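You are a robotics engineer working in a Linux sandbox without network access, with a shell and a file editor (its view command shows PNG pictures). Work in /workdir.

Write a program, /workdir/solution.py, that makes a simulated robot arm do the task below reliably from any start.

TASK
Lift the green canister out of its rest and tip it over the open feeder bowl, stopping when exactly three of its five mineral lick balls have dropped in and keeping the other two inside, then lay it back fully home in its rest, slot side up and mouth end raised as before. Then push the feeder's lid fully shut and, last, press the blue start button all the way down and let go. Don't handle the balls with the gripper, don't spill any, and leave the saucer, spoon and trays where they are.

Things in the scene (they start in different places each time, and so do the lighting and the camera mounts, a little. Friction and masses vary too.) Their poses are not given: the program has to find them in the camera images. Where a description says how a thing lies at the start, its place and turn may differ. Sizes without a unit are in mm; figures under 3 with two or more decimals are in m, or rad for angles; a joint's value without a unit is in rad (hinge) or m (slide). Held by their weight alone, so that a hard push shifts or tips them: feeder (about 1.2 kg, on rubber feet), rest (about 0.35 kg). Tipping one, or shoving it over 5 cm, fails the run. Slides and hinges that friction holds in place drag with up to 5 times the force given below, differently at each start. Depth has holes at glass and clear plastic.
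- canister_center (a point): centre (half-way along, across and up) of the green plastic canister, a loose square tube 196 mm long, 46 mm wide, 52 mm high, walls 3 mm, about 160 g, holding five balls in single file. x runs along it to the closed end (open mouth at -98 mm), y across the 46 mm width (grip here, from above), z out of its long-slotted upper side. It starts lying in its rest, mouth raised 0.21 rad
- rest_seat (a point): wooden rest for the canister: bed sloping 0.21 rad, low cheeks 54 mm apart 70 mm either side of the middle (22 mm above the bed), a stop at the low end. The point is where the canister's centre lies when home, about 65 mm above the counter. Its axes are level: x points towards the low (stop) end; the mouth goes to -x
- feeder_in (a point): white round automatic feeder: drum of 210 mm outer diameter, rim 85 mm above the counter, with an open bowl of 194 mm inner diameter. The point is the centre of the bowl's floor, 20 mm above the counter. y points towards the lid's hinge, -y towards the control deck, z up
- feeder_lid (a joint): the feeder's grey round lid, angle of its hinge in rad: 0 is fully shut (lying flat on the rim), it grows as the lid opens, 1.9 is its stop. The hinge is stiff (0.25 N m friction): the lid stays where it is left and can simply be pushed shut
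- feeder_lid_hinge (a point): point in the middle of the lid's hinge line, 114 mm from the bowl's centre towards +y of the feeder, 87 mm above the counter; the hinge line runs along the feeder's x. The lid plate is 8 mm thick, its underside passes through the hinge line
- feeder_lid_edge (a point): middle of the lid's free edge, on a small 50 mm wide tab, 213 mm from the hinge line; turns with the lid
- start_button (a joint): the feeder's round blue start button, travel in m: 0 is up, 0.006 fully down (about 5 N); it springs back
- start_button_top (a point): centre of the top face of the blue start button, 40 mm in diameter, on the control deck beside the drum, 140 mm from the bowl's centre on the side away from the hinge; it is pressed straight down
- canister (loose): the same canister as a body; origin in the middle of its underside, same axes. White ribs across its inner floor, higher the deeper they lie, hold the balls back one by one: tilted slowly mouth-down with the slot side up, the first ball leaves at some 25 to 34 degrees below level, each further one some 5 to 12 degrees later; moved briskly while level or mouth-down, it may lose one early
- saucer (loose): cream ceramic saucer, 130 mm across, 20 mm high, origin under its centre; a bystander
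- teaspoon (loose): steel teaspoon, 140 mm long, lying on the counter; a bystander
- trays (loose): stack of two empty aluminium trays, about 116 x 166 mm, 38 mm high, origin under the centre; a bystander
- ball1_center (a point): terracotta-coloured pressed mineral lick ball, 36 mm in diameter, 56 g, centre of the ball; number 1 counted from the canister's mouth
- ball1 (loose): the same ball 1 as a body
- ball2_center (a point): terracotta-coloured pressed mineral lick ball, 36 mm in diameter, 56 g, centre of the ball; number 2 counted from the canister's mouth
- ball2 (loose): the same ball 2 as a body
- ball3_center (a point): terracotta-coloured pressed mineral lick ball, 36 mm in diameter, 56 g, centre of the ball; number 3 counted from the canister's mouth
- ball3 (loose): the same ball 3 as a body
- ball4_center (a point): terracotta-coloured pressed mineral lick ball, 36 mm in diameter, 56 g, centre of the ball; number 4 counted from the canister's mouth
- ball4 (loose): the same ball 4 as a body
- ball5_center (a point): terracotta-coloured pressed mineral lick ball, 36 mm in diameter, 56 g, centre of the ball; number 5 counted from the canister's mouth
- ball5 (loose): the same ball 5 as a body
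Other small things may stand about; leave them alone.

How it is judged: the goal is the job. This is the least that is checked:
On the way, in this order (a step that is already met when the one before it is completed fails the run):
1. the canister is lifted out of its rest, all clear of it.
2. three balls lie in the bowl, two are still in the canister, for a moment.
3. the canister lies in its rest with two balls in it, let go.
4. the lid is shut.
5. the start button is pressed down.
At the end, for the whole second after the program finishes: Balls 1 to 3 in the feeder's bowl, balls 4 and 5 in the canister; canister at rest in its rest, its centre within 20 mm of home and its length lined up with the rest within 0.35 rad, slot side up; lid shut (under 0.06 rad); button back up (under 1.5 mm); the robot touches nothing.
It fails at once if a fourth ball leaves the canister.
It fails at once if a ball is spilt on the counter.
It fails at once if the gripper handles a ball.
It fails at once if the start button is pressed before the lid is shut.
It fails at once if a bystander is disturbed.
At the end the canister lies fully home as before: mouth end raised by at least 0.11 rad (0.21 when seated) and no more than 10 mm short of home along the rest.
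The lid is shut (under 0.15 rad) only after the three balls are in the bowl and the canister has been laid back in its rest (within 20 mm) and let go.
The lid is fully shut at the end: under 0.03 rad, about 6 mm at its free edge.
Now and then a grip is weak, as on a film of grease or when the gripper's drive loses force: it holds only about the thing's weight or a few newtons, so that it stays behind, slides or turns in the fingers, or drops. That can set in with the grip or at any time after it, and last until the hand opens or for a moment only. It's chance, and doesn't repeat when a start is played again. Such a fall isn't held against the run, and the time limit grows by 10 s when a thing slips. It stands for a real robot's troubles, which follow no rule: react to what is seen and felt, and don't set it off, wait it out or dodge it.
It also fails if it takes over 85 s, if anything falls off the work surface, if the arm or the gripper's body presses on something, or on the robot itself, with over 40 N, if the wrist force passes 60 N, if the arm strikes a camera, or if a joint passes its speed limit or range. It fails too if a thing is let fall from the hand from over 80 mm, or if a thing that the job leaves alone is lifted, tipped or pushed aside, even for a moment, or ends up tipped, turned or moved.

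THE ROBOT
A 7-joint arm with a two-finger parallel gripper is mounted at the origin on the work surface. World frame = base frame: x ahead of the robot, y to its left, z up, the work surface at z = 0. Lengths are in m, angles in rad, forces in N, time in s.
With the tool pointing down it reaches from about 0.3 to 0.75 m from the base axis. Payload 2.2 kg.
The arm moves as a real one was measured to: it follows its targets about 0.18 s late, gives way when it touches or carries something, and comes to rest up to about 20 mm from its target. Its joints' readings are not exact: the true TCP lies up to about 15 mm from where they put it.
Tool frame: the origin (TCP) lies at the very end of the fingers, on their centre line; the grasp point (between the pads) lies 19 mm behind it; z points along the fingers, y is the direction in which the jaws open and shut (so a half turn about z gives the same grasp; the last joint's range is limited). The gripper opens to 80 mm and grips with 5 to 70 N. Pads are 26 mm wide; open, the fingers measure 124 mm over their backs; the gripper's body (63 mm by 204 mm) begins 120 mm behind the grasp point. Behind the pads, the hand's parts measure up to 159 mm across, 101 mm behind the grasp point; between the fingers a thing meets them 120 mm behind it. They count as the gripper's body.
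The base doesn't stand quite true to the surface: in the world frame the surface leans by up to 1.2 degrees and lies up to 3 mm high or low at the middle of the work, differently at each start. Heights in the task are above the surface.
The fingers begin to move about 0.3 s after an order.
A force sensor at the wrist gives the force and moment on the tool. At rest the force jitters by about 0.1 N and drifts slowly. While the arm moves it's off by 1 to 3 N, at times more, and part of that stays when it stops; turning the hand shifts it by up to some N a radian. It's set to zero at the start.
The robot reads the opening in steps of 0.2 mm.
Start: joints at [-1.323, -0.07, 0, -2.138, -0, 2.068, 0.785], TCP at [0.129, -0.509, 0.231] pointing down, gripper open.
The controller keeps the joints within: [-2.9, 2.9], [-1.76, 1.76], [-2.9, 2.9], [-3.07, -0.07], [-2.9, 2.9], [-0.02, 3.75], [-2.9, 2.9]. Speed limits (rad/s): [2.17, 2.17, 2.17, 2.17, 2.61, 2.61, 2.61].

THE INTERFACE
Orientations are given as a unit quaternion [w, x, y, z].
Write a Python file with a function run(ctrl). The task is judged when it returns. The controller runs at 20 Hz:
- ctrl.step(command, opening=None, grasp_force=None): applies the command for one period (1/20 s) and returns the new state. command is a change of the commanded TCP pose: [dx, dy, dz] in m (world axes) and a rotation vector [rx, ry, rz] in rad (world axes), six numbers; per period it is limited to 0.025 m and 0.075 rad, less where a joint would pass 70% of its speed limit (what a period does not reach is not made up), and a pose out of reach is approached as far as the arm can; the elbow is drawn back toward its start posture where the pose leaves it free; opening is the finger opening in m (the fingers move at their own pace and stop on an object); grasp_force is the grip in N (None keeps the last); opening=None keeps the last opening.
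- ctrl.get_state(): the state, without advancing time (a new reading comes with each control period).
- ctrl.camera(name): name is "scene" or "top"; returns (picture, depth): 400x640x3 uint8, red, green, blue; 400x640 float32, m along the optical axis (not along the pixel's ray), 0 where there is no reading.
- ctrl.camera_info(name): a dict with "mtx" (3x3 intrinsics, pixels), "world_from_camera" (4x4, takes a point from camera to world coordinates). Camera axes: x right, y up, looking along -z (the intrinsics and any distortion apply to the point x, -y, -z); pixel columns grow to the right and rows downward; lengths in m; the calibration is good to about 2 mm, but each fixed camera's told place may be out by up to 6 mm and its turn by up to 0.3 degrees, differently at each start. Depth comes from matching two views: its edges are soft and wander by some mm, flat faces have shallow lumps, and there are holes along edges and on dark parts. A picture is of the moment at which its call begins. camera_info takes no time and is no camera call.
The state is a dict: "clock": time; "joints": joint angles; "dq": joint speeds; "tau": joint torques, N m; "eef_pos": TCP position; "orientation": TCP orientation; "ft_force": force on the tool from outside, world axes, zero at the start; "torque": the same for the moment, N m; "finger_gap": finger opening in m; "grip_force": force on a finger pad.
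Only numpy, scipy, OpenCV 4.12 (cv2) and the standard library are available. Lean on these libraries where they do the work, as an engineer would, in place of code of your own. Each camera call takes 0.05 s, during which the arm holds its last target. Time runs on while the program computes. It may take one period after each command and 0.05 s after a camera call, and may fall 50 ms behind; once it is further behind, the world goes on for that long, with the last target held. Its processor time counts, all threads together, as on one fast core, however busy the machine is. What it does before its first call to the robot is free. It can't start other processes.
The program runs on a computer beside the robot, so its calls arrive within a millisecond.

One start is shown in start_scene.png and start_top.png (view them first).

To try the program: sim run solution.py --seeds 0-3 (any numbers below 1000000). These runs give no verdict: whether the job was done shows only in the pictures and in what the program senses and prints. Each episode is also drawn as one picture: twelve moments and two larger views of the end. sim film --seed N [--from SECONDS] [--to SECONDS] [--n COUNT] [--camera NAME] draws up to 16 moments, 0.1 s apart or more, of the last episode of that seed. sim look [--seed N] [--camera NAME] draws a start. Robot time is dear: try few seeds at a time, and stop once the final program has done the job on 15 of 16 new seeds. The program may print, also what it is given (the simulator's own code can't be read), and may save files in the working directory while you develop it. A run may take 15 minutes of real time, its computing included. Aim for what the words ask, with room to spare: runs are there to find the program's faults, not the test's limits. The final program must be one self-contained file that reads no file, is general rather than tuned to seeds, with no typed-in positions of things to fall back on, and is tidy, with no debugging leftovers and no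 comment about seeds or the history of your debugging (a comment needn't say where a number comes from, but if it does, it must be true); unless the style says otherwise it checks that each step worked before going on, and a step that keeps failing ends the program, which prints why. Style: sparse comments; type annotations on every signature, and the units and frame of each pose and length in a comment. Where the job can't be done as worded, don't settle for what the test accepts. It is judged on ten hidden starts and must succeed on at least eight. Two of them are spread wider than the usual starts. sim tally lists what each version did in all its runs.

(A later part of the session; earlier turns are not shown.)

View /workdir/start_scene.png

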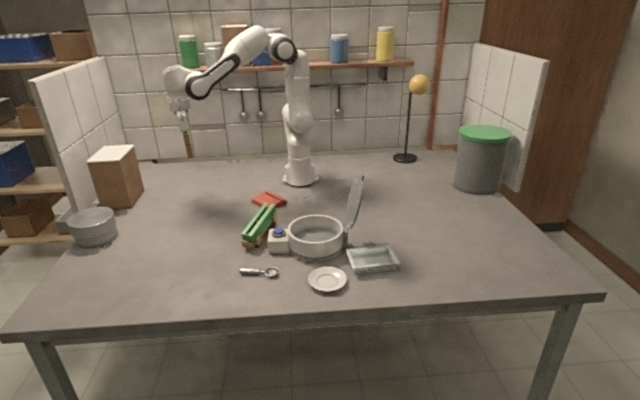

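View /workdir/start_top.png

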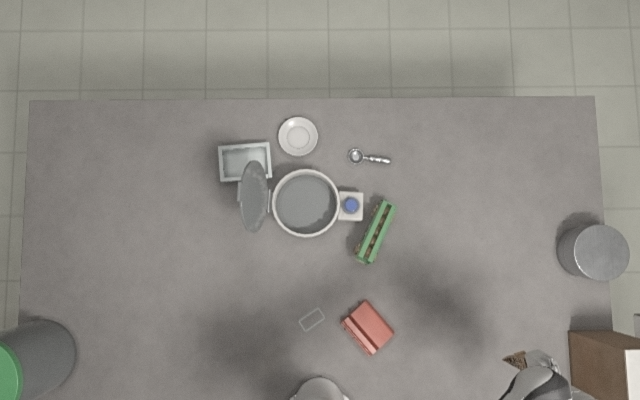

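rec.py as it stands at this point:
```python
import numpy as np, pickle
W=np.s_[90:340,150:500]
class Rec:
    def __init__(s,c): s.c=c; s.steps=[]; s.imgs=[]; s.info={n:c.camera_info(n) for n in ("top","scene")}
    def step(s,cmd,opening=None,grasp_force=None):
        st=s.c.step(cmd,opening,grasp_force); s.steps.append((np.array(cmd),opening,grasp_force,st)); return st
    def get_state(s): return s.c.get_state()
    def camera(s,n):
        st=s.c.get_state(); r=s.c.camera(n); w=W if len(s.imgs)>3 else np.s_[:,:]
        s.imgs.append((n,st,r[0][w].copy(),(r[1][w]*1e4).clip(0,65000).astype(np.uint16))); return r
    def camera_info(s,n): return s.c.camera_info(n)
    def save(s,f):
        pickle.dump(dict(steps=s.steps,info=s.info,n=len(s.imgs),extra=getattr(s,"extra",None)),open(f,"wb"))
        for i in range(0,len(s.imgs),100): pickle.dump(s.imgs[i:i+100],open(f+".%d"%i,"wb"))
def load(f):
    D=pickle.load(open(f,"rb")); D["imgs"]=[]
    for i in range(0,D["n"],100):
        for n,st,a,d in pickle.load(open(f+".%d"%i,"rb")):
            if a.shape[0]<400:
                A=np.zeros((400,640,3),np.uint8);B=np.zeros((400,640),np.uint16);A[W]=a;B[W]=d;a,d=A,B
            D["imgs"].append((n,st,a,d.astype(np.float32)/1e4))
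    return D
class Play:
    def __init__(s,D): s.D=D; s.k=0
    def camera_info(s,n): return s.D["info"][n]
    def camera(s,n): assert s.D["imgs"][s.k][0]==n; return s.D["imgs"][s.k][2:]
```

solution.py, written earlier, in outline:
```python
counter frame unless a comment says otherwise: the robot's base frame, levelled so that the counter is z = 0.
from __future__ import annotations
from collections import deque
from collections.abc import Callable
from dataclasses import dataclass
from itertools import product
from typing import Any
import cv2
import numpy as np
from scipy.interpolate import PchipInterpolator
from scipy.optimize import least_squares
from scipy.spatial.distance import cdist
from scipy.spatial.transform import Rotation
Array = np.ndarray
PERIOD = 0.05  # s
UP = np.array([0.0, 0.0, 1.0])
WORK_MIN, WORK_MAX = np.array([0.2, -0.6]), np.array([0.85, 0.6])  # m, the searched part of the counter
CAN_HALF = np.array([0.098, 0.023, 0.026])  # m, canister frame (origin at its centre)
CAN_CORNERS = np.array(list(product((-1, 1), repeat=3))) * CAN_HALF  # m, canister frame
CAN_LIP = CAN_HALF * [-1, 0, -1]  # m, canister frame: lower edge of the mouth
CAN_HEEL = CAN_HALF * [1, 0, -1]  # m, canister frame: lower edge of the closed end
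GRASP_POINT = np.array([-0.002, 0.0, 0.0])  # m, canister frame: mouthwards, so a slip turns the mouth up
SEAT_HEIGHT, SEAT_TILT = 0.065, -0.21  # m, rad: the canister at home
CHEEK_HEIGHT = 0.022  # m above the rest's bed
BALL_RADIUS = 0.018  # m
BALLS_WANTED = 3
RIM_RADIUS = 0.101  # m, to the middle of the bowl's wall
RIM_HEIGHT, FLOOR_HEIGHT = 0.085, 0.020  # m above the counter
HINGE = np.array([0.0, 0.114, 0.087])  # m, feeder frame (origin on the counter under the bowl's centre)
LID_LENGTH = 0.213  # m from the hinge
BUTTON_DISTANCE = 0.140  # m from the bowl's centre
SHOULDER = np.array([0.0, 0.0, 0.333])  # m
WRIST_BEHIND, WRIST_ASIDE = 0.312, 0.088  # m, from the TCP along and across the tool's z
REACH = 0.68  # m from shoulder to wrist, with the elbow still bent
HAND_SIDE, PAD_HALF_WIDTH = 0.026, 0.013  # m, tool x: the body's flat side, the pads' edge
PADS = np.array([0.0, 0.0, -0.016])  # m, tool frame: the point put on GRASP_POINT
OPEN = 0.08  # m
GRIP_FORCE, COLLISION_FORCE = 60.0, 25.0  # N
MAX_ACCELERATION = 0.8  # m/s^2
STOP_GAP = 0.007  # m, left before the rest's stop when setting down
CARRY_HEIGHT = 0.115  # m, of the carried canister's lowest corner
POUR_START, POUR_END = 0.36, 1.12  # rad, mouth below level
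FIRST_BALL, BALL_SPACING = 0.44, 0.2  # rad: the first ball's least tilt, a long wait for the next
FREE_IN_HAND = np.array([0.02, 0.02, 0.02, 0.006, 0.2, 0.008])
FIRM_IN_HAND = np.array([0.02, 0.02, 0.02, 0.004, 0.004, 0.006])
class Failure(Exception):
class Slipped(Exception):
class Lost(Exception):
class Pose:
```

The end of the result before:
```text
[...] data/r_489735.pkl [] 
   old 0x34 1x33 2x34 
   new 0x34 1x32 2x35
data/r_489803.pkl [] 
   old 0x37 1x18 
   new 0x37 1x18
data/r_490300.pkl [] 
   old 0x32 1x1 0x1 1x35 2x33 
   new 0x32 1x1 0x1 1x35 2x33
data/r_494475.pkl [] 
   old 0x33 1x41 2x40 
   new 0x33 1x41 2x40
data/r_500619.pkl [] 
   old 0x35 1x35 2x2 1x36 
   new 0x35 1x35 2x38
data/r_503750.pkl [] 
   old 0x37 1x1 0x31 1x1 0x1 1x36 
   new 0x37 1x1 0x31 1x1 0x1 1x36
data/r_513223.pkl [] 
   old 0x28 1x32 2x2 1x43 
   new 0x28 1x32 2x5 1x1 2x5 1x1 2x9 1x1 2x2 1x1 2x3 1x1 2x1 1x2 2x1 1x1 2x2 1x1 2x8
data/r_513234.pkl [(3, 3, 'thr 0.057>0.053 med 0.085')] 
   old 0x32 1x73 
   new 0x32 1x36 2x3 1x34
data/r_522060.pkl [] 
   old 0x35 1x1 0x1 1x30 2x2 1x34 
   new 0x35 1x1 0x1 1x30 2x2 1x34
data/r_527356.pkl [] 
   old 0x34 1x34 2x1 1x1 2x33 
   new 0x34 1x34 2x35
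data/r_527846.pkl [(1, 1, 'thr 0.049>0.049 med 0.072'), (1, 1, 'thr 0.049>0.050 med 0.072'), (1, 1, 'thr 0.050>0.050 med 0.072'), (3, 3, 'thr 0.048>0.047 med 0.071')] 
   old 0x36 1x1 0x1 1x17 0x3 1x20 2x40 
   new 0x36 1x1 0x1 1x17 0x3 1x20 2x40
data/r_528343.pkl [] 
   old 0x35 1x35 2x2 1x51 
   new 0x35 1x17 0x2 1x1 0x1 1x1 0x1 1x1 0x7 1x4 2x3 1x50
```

```bash
cd /workdir && cat > t23.py <<'E'
import solution as N, old_solution as O, glob
from solution import *
from rec import *
for f in sorted(glob.glob("data/r_*.pkl")):
    D=load(f); c=Play(D)
    c.k=0; top=Camera(c,"top"); c.k=1; sc=Camera(c,"scene"); c.k=2; fe,b=find_feeder(top.look(np.array([.525,0,0]),.6))
    I=D["imgs"]; out=[]
    for i in range(2,len(I)):
        if I[i][0]!="top": continue
        c.k=i; v=top.look(fe.pos+.06*UP,.13); r=bowl_redness(v,fe); x=r[np.isfinite(r)]
        pixel=top.pose.local(fe.pos+RIM_HEIGHT*UP)[2]/top.focal[0]
        if len(x)*pixel**2/(np.pi*RIM_RADIUS**2)<.88: continue
        x=x-np.percentile(x,25); red=x[x>.03]
        out.append("%d/%d"%(O.count_balls(v,fe),N.count_balls(v,fe))+("(%.2f)"%(.48*np.sort(x)[-12]/(.55*np.percentile(red,72))) if len(red)>12 else ""))
    print(f," ".join(out))
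# failed layout, with the crevice darkened and chroma-blurred by various amounts
D=load("data/r_513234.pkl"); c=Play(D); c.k=0; top=Camera(c,"top"); c.k=2; fe,b=find_feeder(top.look(np.array([.525,0,0]),.6))
c.k=[i for i,x in enumerate(D["imgs"]) if x[0]=="top" and 25.2<x[1]["clock"]<25.4][0]
v=top.look(fe.pos+.06*UP,.13); u=top.project(fe.pos+RIM_HEIGHT*UP)-v.corner; R=.105*top.focal[0]/top.pose.local(fe.pos+RIM_HEIGHT*UP)[2]
a=cv2.imread("pics/film_61_111.png")[...,::-1]; s=R/38.
im=cv2.warpAffine(a,np.array([[s,0,u[0]-s*296],[0,s,u[1]-s*961.7]]),v.depth.shape[::-1]).astype(float)
for dark in (0,10,20,30,40):
    k=np.clip(im-dark,0,255)*top.gain+8; w=View(top,v.corner,k/k.sum(-1,keepdims=True),v.depth,v.points)
    print(dark,O.count_balls(w,fe),N.count_balls(w,fe))
E
python3 t23.py
```

```text
data/r_468011.pkl 0/0 0/0 3/3(1.03) 3/3(1.02) 3/3(1.02) 3/3(1.02)
data/r_468949.pkl 0/0 0/0 3/3(1.13) 3/3(1.09) 3/3(1.12) 3/3(1.08)
data/r_469573.pkl 0/0 0/0 3/3(1.07) 3/3(1.06) 3/3(1.06) 3/3(1.06) 3/3(1.09) 3/3(1.08)
data/r_473439.pkl 0/0 0/0 3/3(1.03) 3/3(1.04) 3/3(1.03) 3/3(1.03)
data/r_474265.pkl 0/0 0/0 3/3(1.04) 3/3(1.05) 3/3(1.03) 3/3(1.03)
data/r_478354.pkl 0/0 0/0 3/3(1.10) 3/3(1.09) 3/3(1.07) 3/3(1.08)
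data/r_486876.pkl 0/0 0/0 3/3(1.10) 3/3(1.11) 3/3(1.07) 3/3(1.12)
data/r_487184.pkl 0/0 0/0 0/0 0/0 0/0 0/0 3/3(1.17) 3/3(1.14) 3/3(1.11) 3/3(1.16)
data/r_487788.pkl 0/0 0/0 0/0 0/0 0/0 0/0 3/3(1.04) 3/3(1.05) 3/3(1.07) 3/3(1.04)
data/r_489735.pkl 0/0 0/0 3/3(1.01) 3/3(1.00) 3/3(1.01) 3/3(1.01)
data/r_489803.pkl 0/0 0/0
data/r_490300.pkl 0/0 0/0 3/3(1.04) 3/3(1.05) 3/3(1.03) 3/3(1.05)
data/r_494475.pkl 0/0 0/0 3/3(1.15) 3/3(1.21) 3/3(1.24) 3/3(1.16)
data/r_500619.pkl 0/0 0/0 3/3(1.09) 3/3(1.09) 3/3(1.04) 3/3(1.04)
data/r_503750.pkl 0/0 0/0 3/3(1.03) 3/3(1.02) 3/3(1.03) 3/3(1.01)
data/r_513223.pkl 0/0 0/0 3/3(1.19) 3/3(1.19) 3/3(1.19) 3/3(1.16)
data/r_513234.pkl 0/0 0/0 3/3(1.08) 3/3(1.08) 3/3(1.08) 3/3(1.06)
data/r_522060.pkl 0/0 0/0 3/3(1.00) 3/3(1.00) 3/3(1.00) 3/3(1.00)
data/r_527356.pkl 0/0 0/0 3/3(1.05) 3/3(1.02) 3/3(1.04) 3/3(1.04) 3/3(1.02) 3/3(1.01)
data/r_527846.pkl 0/0 0/0 1/1(0.98) 1/1(1.01) 1/1(0.98) 1/1(1.01) 1/1(0.98) 1/1(0.99) 3/3(1.03) 3/3(1.03) 3/3(1.04) 3/3(1.04)
data/r_528343.pkl 0/0 0/0 3/3(0.99) 3/3(1.01) 3/3(1.00) 3/3(1.00)
0 5 5
10 4 5
20 1 5
30 1 5
40 0 5
```

```bash
cd /workdir && sim run solution.py --seeds 116-123 | grep -v printed
```

```text
seed 116: ran (49.3 s)
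  peaks (forces smoothed over 0.04 s; joint_speed as a share of its limit): {'wrist_N': 16.31, 'joint_speed': 0.47}
      7.5 s  canister lifted
     15.2 s  ball 1 dropped at 31 degrees
     18.4 s  ball 2 dropped at 40 degrees
     22.3 s  ball 3 dropped at 47 degrees
     26.1 s  3 balls in the bowl
     30.2 s  canister laid down
     33.1 s  canister home
     41.1 s  lid shut
     48.0 s  button pressed, 6 mm of travel felt
seed 117: ran (49.3 s)
  peaks (forces smoothed over 0.04 s; joint_speed as a share of its limit): {'wrist_N': 14.07, 'joint_speed': 0.48}
      7.5 s  canister lifted
     14.9 s  ball 1 dropped at 31 degrees
     18.0 s  ball 2 dropped at 40 degrees
     21.8 s  ball 3 dropped at 47 degrees
     25.8 s  3 balls in the bowl
     30.1 s  canister laid down
     33.1 s  canister home
     41.1 s  lid shut
     48.0 s  button pressed, 7 mm of travel felt
seed 118: ran (51.9 s)
  peaks (forces smoothed over 0.04 s; joint_speed as a share of its limit): {'wrist_N': 16.94, 'joint_speed': 0.63}
      7.4 s  canister lifted
     16.8 s  ball 1 dropped at 32 degrees
     19.9 s  ball 2 dropped at 40 degrees
     23.9 s  ball 3 dropped at 47 degrees
     29.2 s  3 balls in the bowl
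     32.6 s  canister laid down
     36.2 s  canister home
     44.6 s  lid shut
     50.6 s  button pressed, 6 mm of travel felt
seed 119: ran (53.85 s)
  peaks (forces smoothed over 0.04 s; joint_speed as a share of its limit): {'wrist_N': 16.48, 'joint_speed': 0.51}
      7.7 s  canister lifted
     16.2 s  ball 1 dropped at 32 degrees
     19.9 s  ball 2 dropped at 41 degrees
     23.9 s  ball 3 dropped at 49 degrees
     28.6 s  3 balls in the bowl
     34.0 s  canister laid down
     37.3 s  canister home
     46.0 s  lid shut
     52.5 s  button pressed, 7 mm of travel felt
seed 120: ran (61.85 s)
  peaks (forces smoothed over 0.04 s; joint_speed as a share of its limit): {'wrist_N': 14.4, 'joint_speed': 0.52}
      7.5 s  the grip lost its force
     17.1 s  canister lifted
     25.2 s  ball 1 dropped at 32 degrees
     28.7 s  ball 2 dropped at 40 degrees
     32.9 s  ball 3 dropped at 49 degrees
     37.1 s  3 balls in the bowl
     42.4 s  canister laid down
     45.5 s  canister home
     53.9 s  lid shut
     60.5 s  button pressed, 7 mm of travel felt
seed 121: ran (52.4 s)
  peaks (forces smoothed over 0.04 s; joint_speed as a share of its limit): {'wrist_N': 15.65, 'joint_speed': 0.61}
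      7.5 s  canister lifted
     15.2 s  ball 1 dropped at 31 degrees
     18.4 s  ball 2 dropped at 40 degrees
     22.0 s  ball 3 dropped at 47 degrees
     26.1 s  3 balls in the bowl
     33.0 s  canister laid down
     36.0 s  canister home
     44.1 s  lid shut
     51.1 s  button pressed, 6 mm of travel felt
seed 122: ran (51.1 s)
  peaks (forces smoothed over 0.04 s; joint_speed as a share of its limit): {'wrist_N': 16.48, 'joint_speed': 0.53}
      7.8 s  canister lifted
     15.4 s  ball 1 dropped at 31 degrees
     18.6 s  ball 2 dropped at 39 degrees
     22.5 s  ball 3 dropped at 47 degrees
     26.8 s  3 balls in the bowl
     31.2 s  canister laid down
     34.2 s  canister home
     42.9 s  lid shut
     49.8 s  button pressed, 7 mm of travel felt
seed 123: ran (51.45 s)
  peaks (forces smoothed over 0.04 s; joint_speed as a share of its limit): {'wrist_N': 16.38, 'joint_speed': 0.59}
      7.8 s  canister lifted
     16.1 s  ball 1 dropped at 32 degrees
     19.1 s  ball 2 dropped at 40 degrees
     22.9 s  ball 3 dropped at 47 degrees
     27.5 s  3 balls in the bowl
     32.8 s  canister laid down
     36.0 s  canister home
     44.0 s  lid shut
     50.1 s  button pressed, 6 mm of travel felt
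seed 116 drawn, picture: /workdir/pics/film_71_116.png
seed 117 drawn, picture: /workdir/pics/film_71_117.png
seed 118 drawn, picture: /workdir/pics/film_71_118.png
seed 119 drawn, picture: /workdir/pics/film_71_119.png
seed 120 drawn, picture: /workdir/pics/film_71_120.png
seed 121 drawn, picture: /workdir/pics/film_71_121.png
seed 122 drawn, picture: /workdir/pics/film_71_122.png
seed 123 drawn, picture: /workdir/pics/film_71_123.png
8 run
```

```bash
cd /workdir && sim run solution.py --seeds 124-131 | grep -v printed; python3 - <<'E'
import cv2,numpy as np,glob
for name,rg in (("a",range(116,124)),("b",range(124,132))):
    T=[]
    for s in rg:
        im=cv2.imread(sorted(glob.glob(f"/workdir/pics/film_*_{s}.png"))[-1])
        first=cv2.resize(im[75:185,50:250],(400,220),interpolation=cv2.INTER_CUBIC)
        end=im[825:1045,700:1100]; top=im[800:1090,110:510]
        t=np.vstack([first,end,top]).copy(); cv2.putText(t,str(s),(4,22),0,.8,(0,255,255),2); T.append(t)
    cv2.imwrite(f"/workdir/{name}.png",np.vstack([np.hstack(T[:4]),np.hstack(T[4:])]))
E
```

View /workdir/a.png

View /workdir/b.png

```text
seed 124: ran (51.6 s)
  peaks (forces smoothed over 0.04 s; joint_speed as a share of its limit): {'wrist_N': 15.4, 'joint_speed': 0.46}
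      7.6 s  canister lifted
     16.4 s  ball 1 dropped at 32 degrees
     19.8 s  ball 2 dropped at 41 degrees
     23.4 s  ball 3 dropped at 47 degrees
     27.9 s  3 balls in the bowl
     31.7 s  canister laid down
     34.9 s  canister home
     43.2 s  lid shut
     50.3 s  button pressed, 7 mm of travel felt
seed 125: ran (52.85 s)
  peaks (forces smoothed over 0.04 s; joint_speed as a share of its limit): {'wrist_N': 15.8, 'joint_speed': 0.46}
      7.5 s  canister lifted
     16.5 s  ball 1 dropped at 32 degrees
     19.8 s  ball 2 dropped at 40 degrees
     23.6 s  ball 3 dropped at 48 degrees
     28.4 s  3 balls in the bowl
     33.5 s  canister laid down
     36.8 s  canister home
     45.1 s  lid shut
     51.5 s  button pressed, 8 mm of travel felt
seed 126: ran (48.95 s)
  peaks (forces smoothed over 0.04 s; joint_speed as a share of its limit): {'wrist_N': 16.78, 'joint_speed': 0.59}
      7.7 s  canister lifted
     15.2 s  ball 1 dropped at 31 degrees
     18.1 s  ball 2 dropped at 39 degrees
     21.6 s  ball 3 dropped at 46 degrees
     25.6 s  3 balls in the bowl
     29.9 s  canister laid down
     32.9 s  canister home
     40.9 s  lid shut
     47.6 s  button pressed, 7 mm of travel felt
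seed 127: ran (48.55 s)
  peaks (forces smoothed over 0.04 s; joint_speed as a share of its limit): {'wrist_N': 17.4, 'joint_speed': 0.67}
      7.6 s  canister lifted
     14.8 s  ball 1 dropped at 31 degrees
     17.7 s  ball 2 dropped at 39 degrees
     21.6 s  ball 3 dropped at 46 degrees
     25.1 s  3 balls in the bowl
     29.9 s  canister laid down
     32.8 s  canister home
     40.8 s  lid shut
     47.2 s  button pressed, 6 mm of travel felt
seed 128: ran (68.25 s)
  peaks (forces smoothed over 0.04 s; joint_speed as a share of its limit): {'wrist_N': 16.02, 'joint_speed': 0.46}
      7.2 s  the grip lost its force
     16.2 s  the grip lost its force
     25.9 s  canister lifted
     33.6 s  ball 1 dropped at 31 degrees
     37.0 s  ball 2 dropped at 40 degrees
     41.0 s  ball 3 dropped at 48 degrees
     45.1 s  3 balls in the bowl
     48.9 s  canister laid down
     51.9 s  canister home
     60.3 s  lid shut
     67.0 s  button pressed, 8 mm of travel felt
seed 129: ran (50.55 s)
  peaks (forces smoothed over 0.04 s; joint_speed as a share of its limit): {'wrist_N': 16.27, 'joint_speed': 0.45}
      7.8 s  canister lifted
     16.3 s  ball 1 dropped at 32 degrees
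     19.4 s  ball 2 dropped at 40 degrees
     23.3 s  ball 3 dropped at 47 degrees
     27.6 s  3 balls in the bowl
     31.2 s  canister laid down
     34.3 s  canister home
     42.5 s  lid shut
     49.2 s  button pressed, 7 mm of travel felt
seed 130: ran (50.65 s)
  peaks (forces smoothed over 0.04 s; joint_speed as a share of its limit): {'wrist_N': 16.37, 'joint_speed': 0.45}
      7.7 s  canister lifted
     16.1 s  ball 1 dropped at 32 degrees
     19.6 s  ball 2 dropped at 41 degrees
     23.2 s  ball 3 dropped at 48 degrees
     27.7 s  3 balls in the bowl
     31.1 s  canister laid down
     34.3 s  canister home
     42.5 s  lid shut
     49.4 s  button pressed, 7 mm of travel felt
seed 131: ran (49.45 s)
  peaks (forces smoothed over 0.04 s; joint_speed as a share of its limit): {'wrist_N': 16.63, 'joint_speed': 0.63}
      7.3 s  canister lifted
     15.7 s  ball 1 dropped at 32 degrees
     18.8 s  ball 2 dropped at 39 degrees
     22.6 s  ball 3 dropped at 47 degrees
     27.0 s  3 balls in the bowl
     30.8 s  canister laid down
     34.0 s  canister home
     41.9 s  lid shut
     48.1 s  button pressed, 6 mm of travel felt
seed 124 drawn, picture: /workdir/pics/film_79_124.png
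seed 125 drawn, picture: /workdir/pics/film_79_125.png
seed 126 drawn, picture: /workdir/pics/film_79_126.png
seed 127 drawn, picture: /workdir/pics/film_79_127.png
seed 128 drawn, picture: /workdir/pics/film_79_128.png
seed 129 drawn, picture: /workdir/pics/film_79_129.png
seed 130 drawn, picture: /workdir/pics/film_79_130.png
seed 131 drawn, picture: /workdir/pics/film_79_131.png
8 run
```

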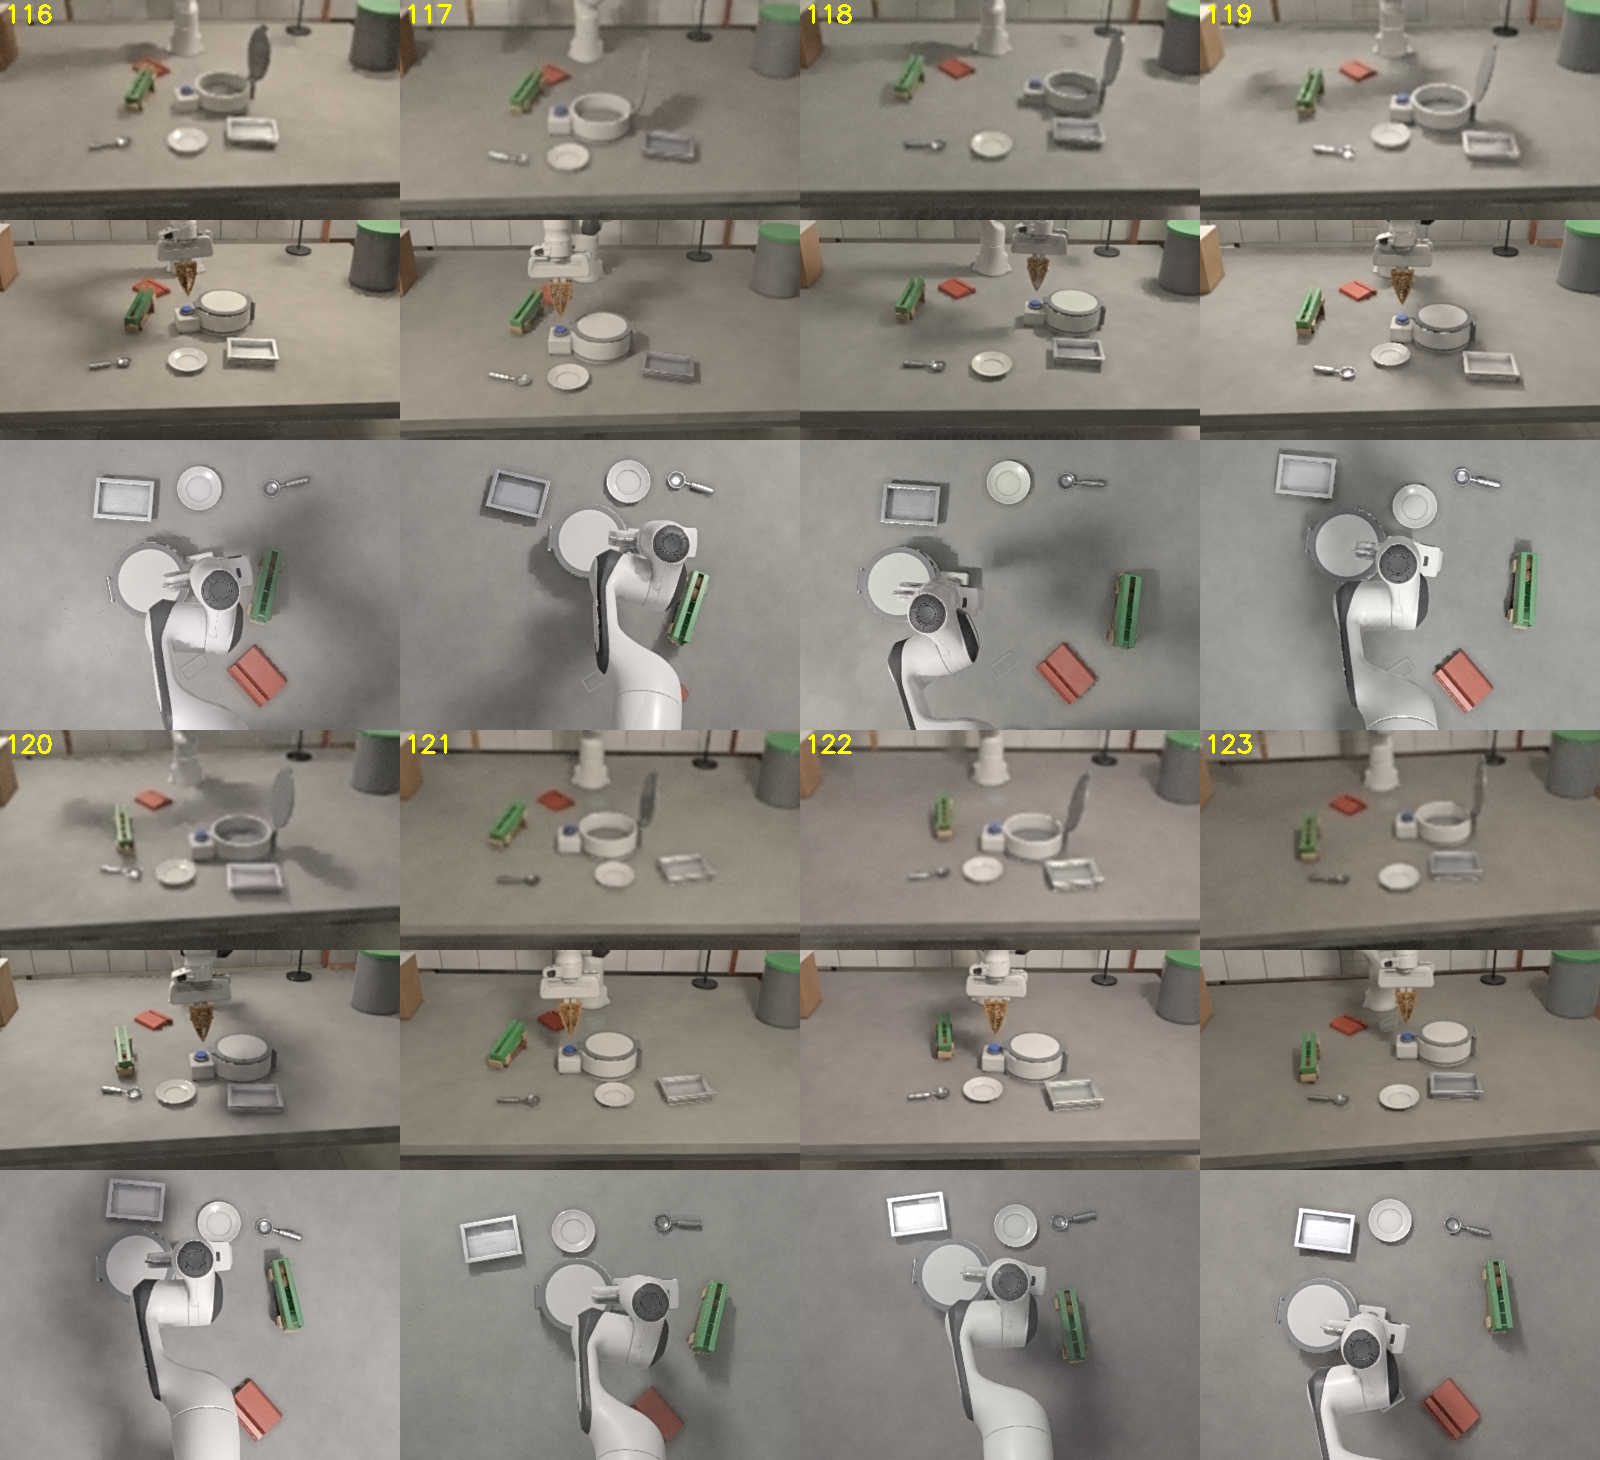

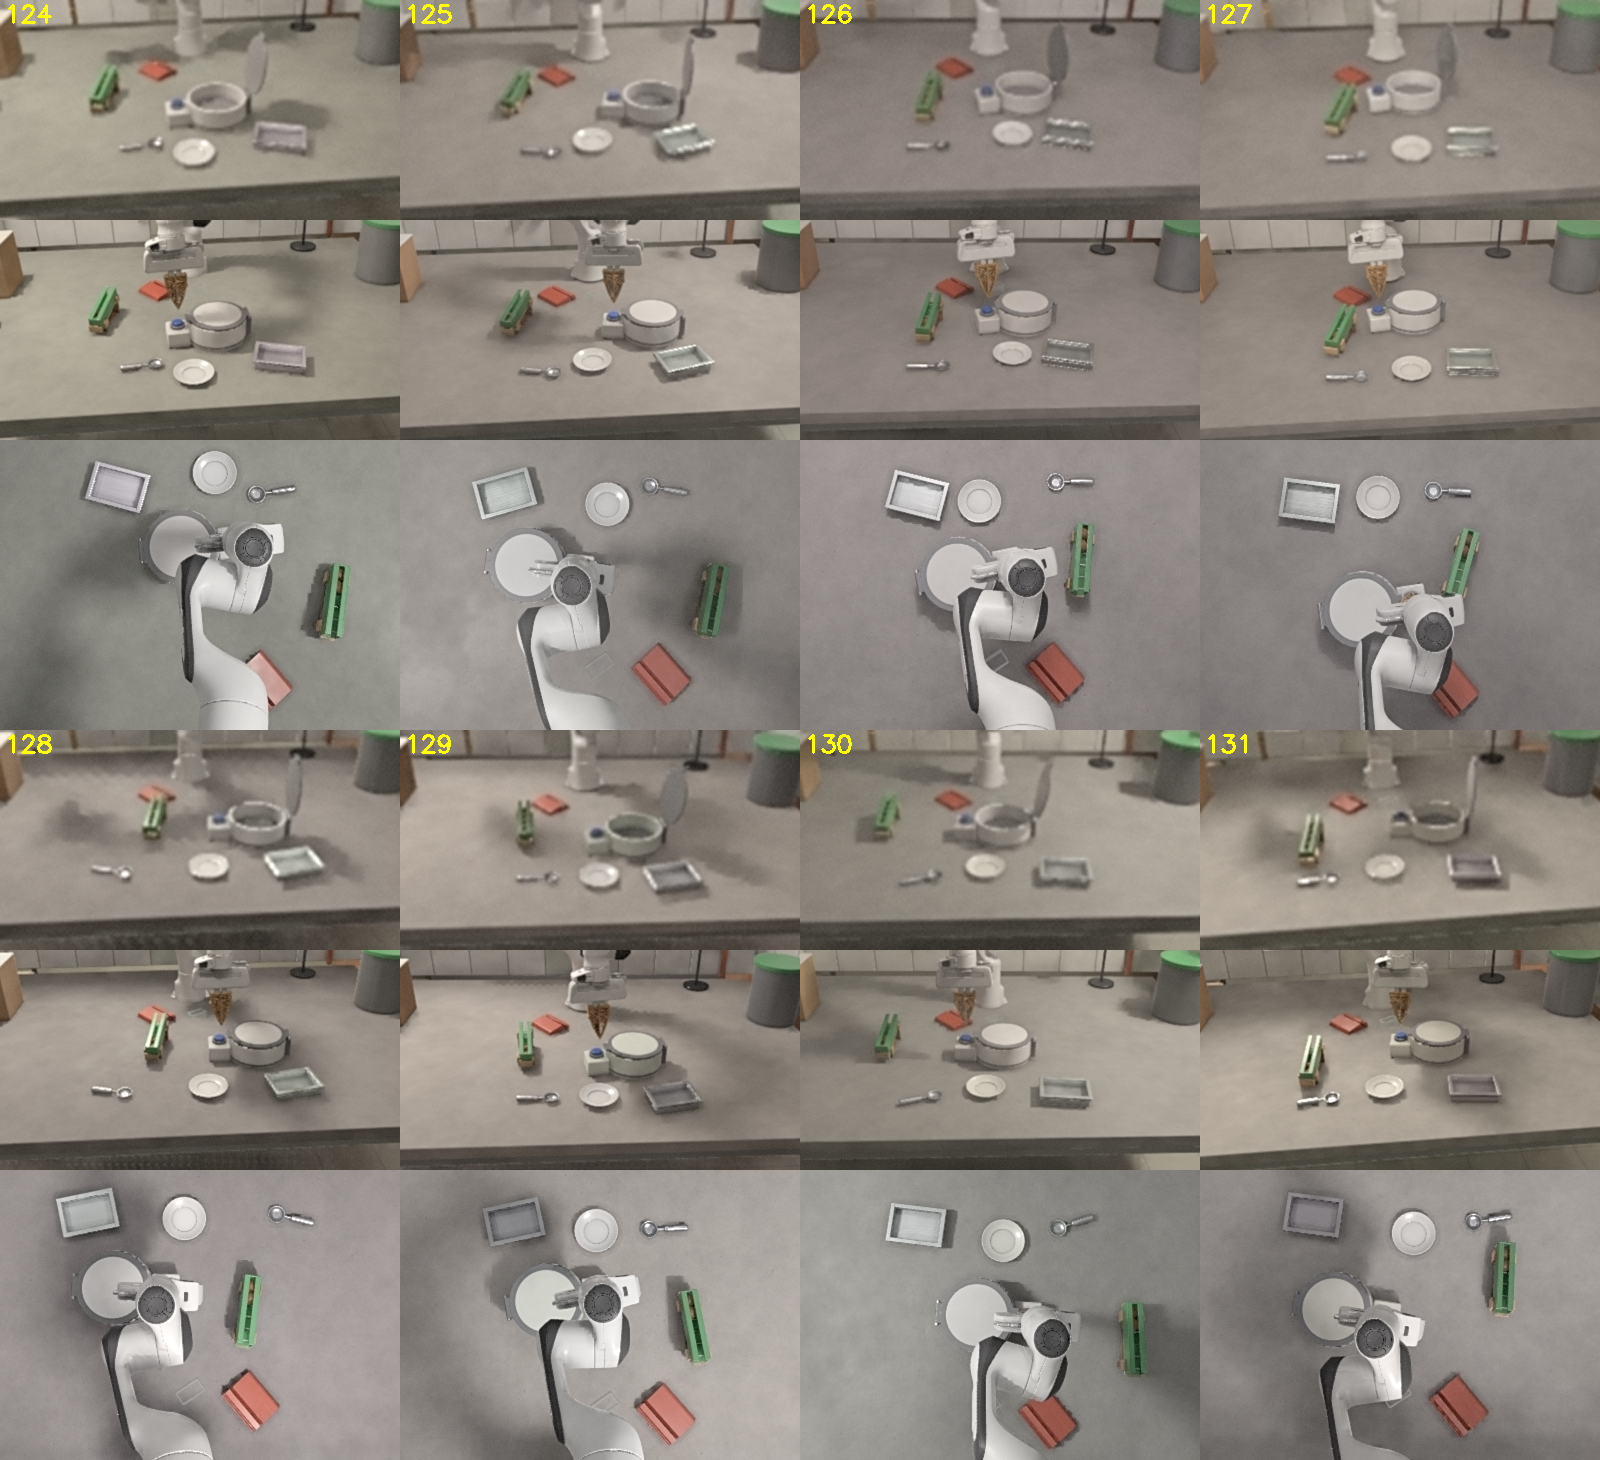

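```bash
cd /workdir && diff old_solution.py solution.py; rm old_solution.py; awk 'length>120' solution.py | wc -l; grep -niE "seed|debug|open\(" solution.py; sim tally | tail -12
```

```text
419c419,423
<     threshold = max(0.025, 0.48 * np.sort(redness)[-12])
---
>     reddish = redness[redness > 0.03]
>     if len(reddish) < 12:
>         return 0
>     # Scaled to the bulk of the ball pixels, since the dark crevices between balls read far redder.
>     threshold = max(0.025, 0.55 * np.percentile(reddish, 72))
0
version 8, dev.py: 1 runs, on seeds 16; peak wrist force 16 N, highest fall 97 mm, largest shift of a thing to be left alone 0 mm
version 9, fc.py: 1 runs, on seeds 18; peak wrist force 6 N, highest fall 112 mm, largest shift of a thing to be left alone 0 mm
version 10, fd.py: 1 runs, on seeds 19; peak wrist force 8 N, highest fall 105 mm, largest shift of a thing to be left alone 5 mm
version 11, fc.py: 1 runs, on seeds 18; peak wrist force 18 N, highest fall 104 mm, largest shift of a thing to be left alone 0 mm
version 12, fd.py: 2 runs, on seeds 19; peak wrist force 48 N, highest fall 119 mm, largest shift of a thing to be left alone 0 mm
version 13, fe.py: 2 runs, on seeds 20; peak wrist force 18 N, highest fall 127 mm, largest shift of a thing to be left alone 0 mm
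version 14, ff.py: 2 runs, on seeds 21; peak wrist force 15 N, highest fall 130 mm, largest shift of a thing to be left alone 0 mm
version 15, fg.py: 1 runs, on seeds 22; peak wrist force 16 N, highest fall 126 mm, largest shift of a thing to be left alone 0 mm
version 16, solution.py: 16 runs, on seeds 100-115; peak wrist force 17 N, highest fall 135 mm, largest shift of a thing to be left alone 0 mm
version 17, dev.py: 1 runs, on seeds 111; peak wrist force 16 N, highest fall 116 mm, largest shift of a thing to be left alone 0 mm
version 18, t20.py: 1 runs, on seeds 111; peak wrist force 0 N, highest fall 0 mm, largest shift of a thing to be left alone 0 mm
version 19, solution.py as it stands: 16 runs, on seeds 116-131; peak wrist force 17 N, highest fall 131 mm, largest shift of a thing to be left alone 0 mm
```

```bash
cd /workdir && sim tally; sim --help; sim tally --help
```

```text
versions 1-7: 34 runs
version 8, dev.py: 1 runs, on seeds 16; peak wrist force 16 N, highest fall 97 mm, largest shift of a thing to be left alone 0 mm
version 9, fc.py: 1 runs, on seeds 18; peak wrist force 6 N, highest fall 112 mm, largest shift of a thing to be left alone 0 mm
version 10, fd.py: 1 runs, on seeds 19; peak wrist force 8 N, highest fall 105 mm, largest shift of a thing to be left alone 5 mm
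version 11, fc.py: 1 runs, on seeds 18; peak wrist force 18 N, highest fall 104 mm, largest shift of a thing to be left alone 0 mm
version 12, fd.py: 2 runs, on seeds 19; peak wrist force 48 N, highest fall 119 mm, largest shift of a thing to be left alone 0 mm
version 13, fe.py: 2 runs, on seeds 20; peak wrist force 18 N, highest fall 127 mm, largest shift of a thing to be left alone 0 mm
version 14, ff.py: 2 runs, on seeds 21; peak wrist force 15 N, highest fall 130 mm, largest shift of a thing to be left alone 0 mm
version 15, fg.py: 1 runs, on seeds 22; peak wrist force 16 N, highest fall 126 mm, largest shift of a thing to be left alone 0 mm
version 16, solution.py: 16 runs, on seeds 100-115; peak wrist force 17 N, highest fall 135 mm, largest shift of a thing to be left alone 0 mm
version 17, dev.py: 1 runs, on seeds 111; peak wrist force 16 N, highest fall 116 mm, largest shift of a thing to be left alone 0 mm
version 18, t20.py: 1 runs, on seeds 111; peak wrist force 0 N, highest fall 0 mm, largest shift of a thing to be left alone 0 mm
version 19, solution.py as it stands: 16 runs, on seeds 116-131; peak wrist force 17 N, highest fall 131 mm, largest shift of a thing to be left alone 0 mm
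usage: sim [-h] {run,look,film,tally} ...

positional arguments:
  {run,look,film,tally}

options:
  -h, --help            show this help message and exit
usage: sim tally [-h] [program]

positional arguments:
  program

options:
  -h, --help  show this help message and exit
```

```bash
cd /workdir && grep -h "peaks" /tmp/bash_jobs.$UID/*/stdout | sed 's/.*limit)://' | sed -E 's/[0-9.]+//g' | sort | uniq -c; grep -hiE "fall|fell|ended|stopped by|abort" /tmp/bash_jobs.$UID/*/stdout | grep -vE "^version|#|\"\"\"|raise|fallen" | cut -c1-220 | sort | uniq -c | head -20; cat faults.py | head -60
cat > t24.py <<'E'
import sys; sys.path.insert(0,"/workdir")
import solution as S
def run(c):
    j=S.Job(c); j.pick_up(j.seat); j.go_to_bowl(); j.go_to_rest(); j.count_in_bowl(); j.lay_down(); j.let_go(); j.arm.wait(.5)
E
sim run t24.py --seeds 116 | grep -v printed; sim tally | tail -1
```

```text
import sys; sys.path.insert(0,"/workdir")
import dev
def make(phase,delay,opening,duration,hide):
    def fault(c,S):
        st=dict(t0=None,done=False); f=getattr(S.Job,phase)
        def g(*a,**k):
            if st["t0"] is None: st["t0"]=c.get_state()["clock"]+delay; print("FAULT at",round(st["t0"],1))
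            return f(*a,**k)
        setattr(S.Job,phase,g); step=c.step
        def s2(cmd,op=None,gf=None):
            t=c.get_state()["clock"]; on=st["t0"] is not None and not st["done"] and t>=st["t0"]
            if on and (op>0.05 or t>st["t0"]+duration): st["done"]=True; on=False
            r=dict(step(cmd,opening if on else op,5 if on else gf))
            if on and r['grip_force']<.01 and opening>0: st['z']=st.get('z',0)+1
            if st.get('z',0)>6: st['done']=True
            if on and round(t*20)%40<2: print("      f",round(t,1),round(r["grip_force"],1),round(r["finger_gap"]*1000,1))
            if hide and st["t0"] is not None and t>=st["t0"] and (on or t<st["t0"]+duration+.6) and op==0: r["grip_force"]=60.
            return r
        c.step=s2
    return lambda c: dev.run(c,fault)
seed 116: ran (21.15 s)
  peaks (forces smoothed over 0.04 s; joint_speed as a share of its limit): {'wrist_N': 6.07, 'joint_speed': 0.47}
      7.5 s  canister lifted
     13.8 s  0 balls in the bowl
     18.4 s  canister laid down
seed 116 drawn, picture: /workdir/pics/film_80_116.png
1 run
version 20, t24.py: 1 runs, on seeds 116; peak wrist force 6 N, highest fall 2 mm, largest shift of a thing to be left alone 0 mm
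```

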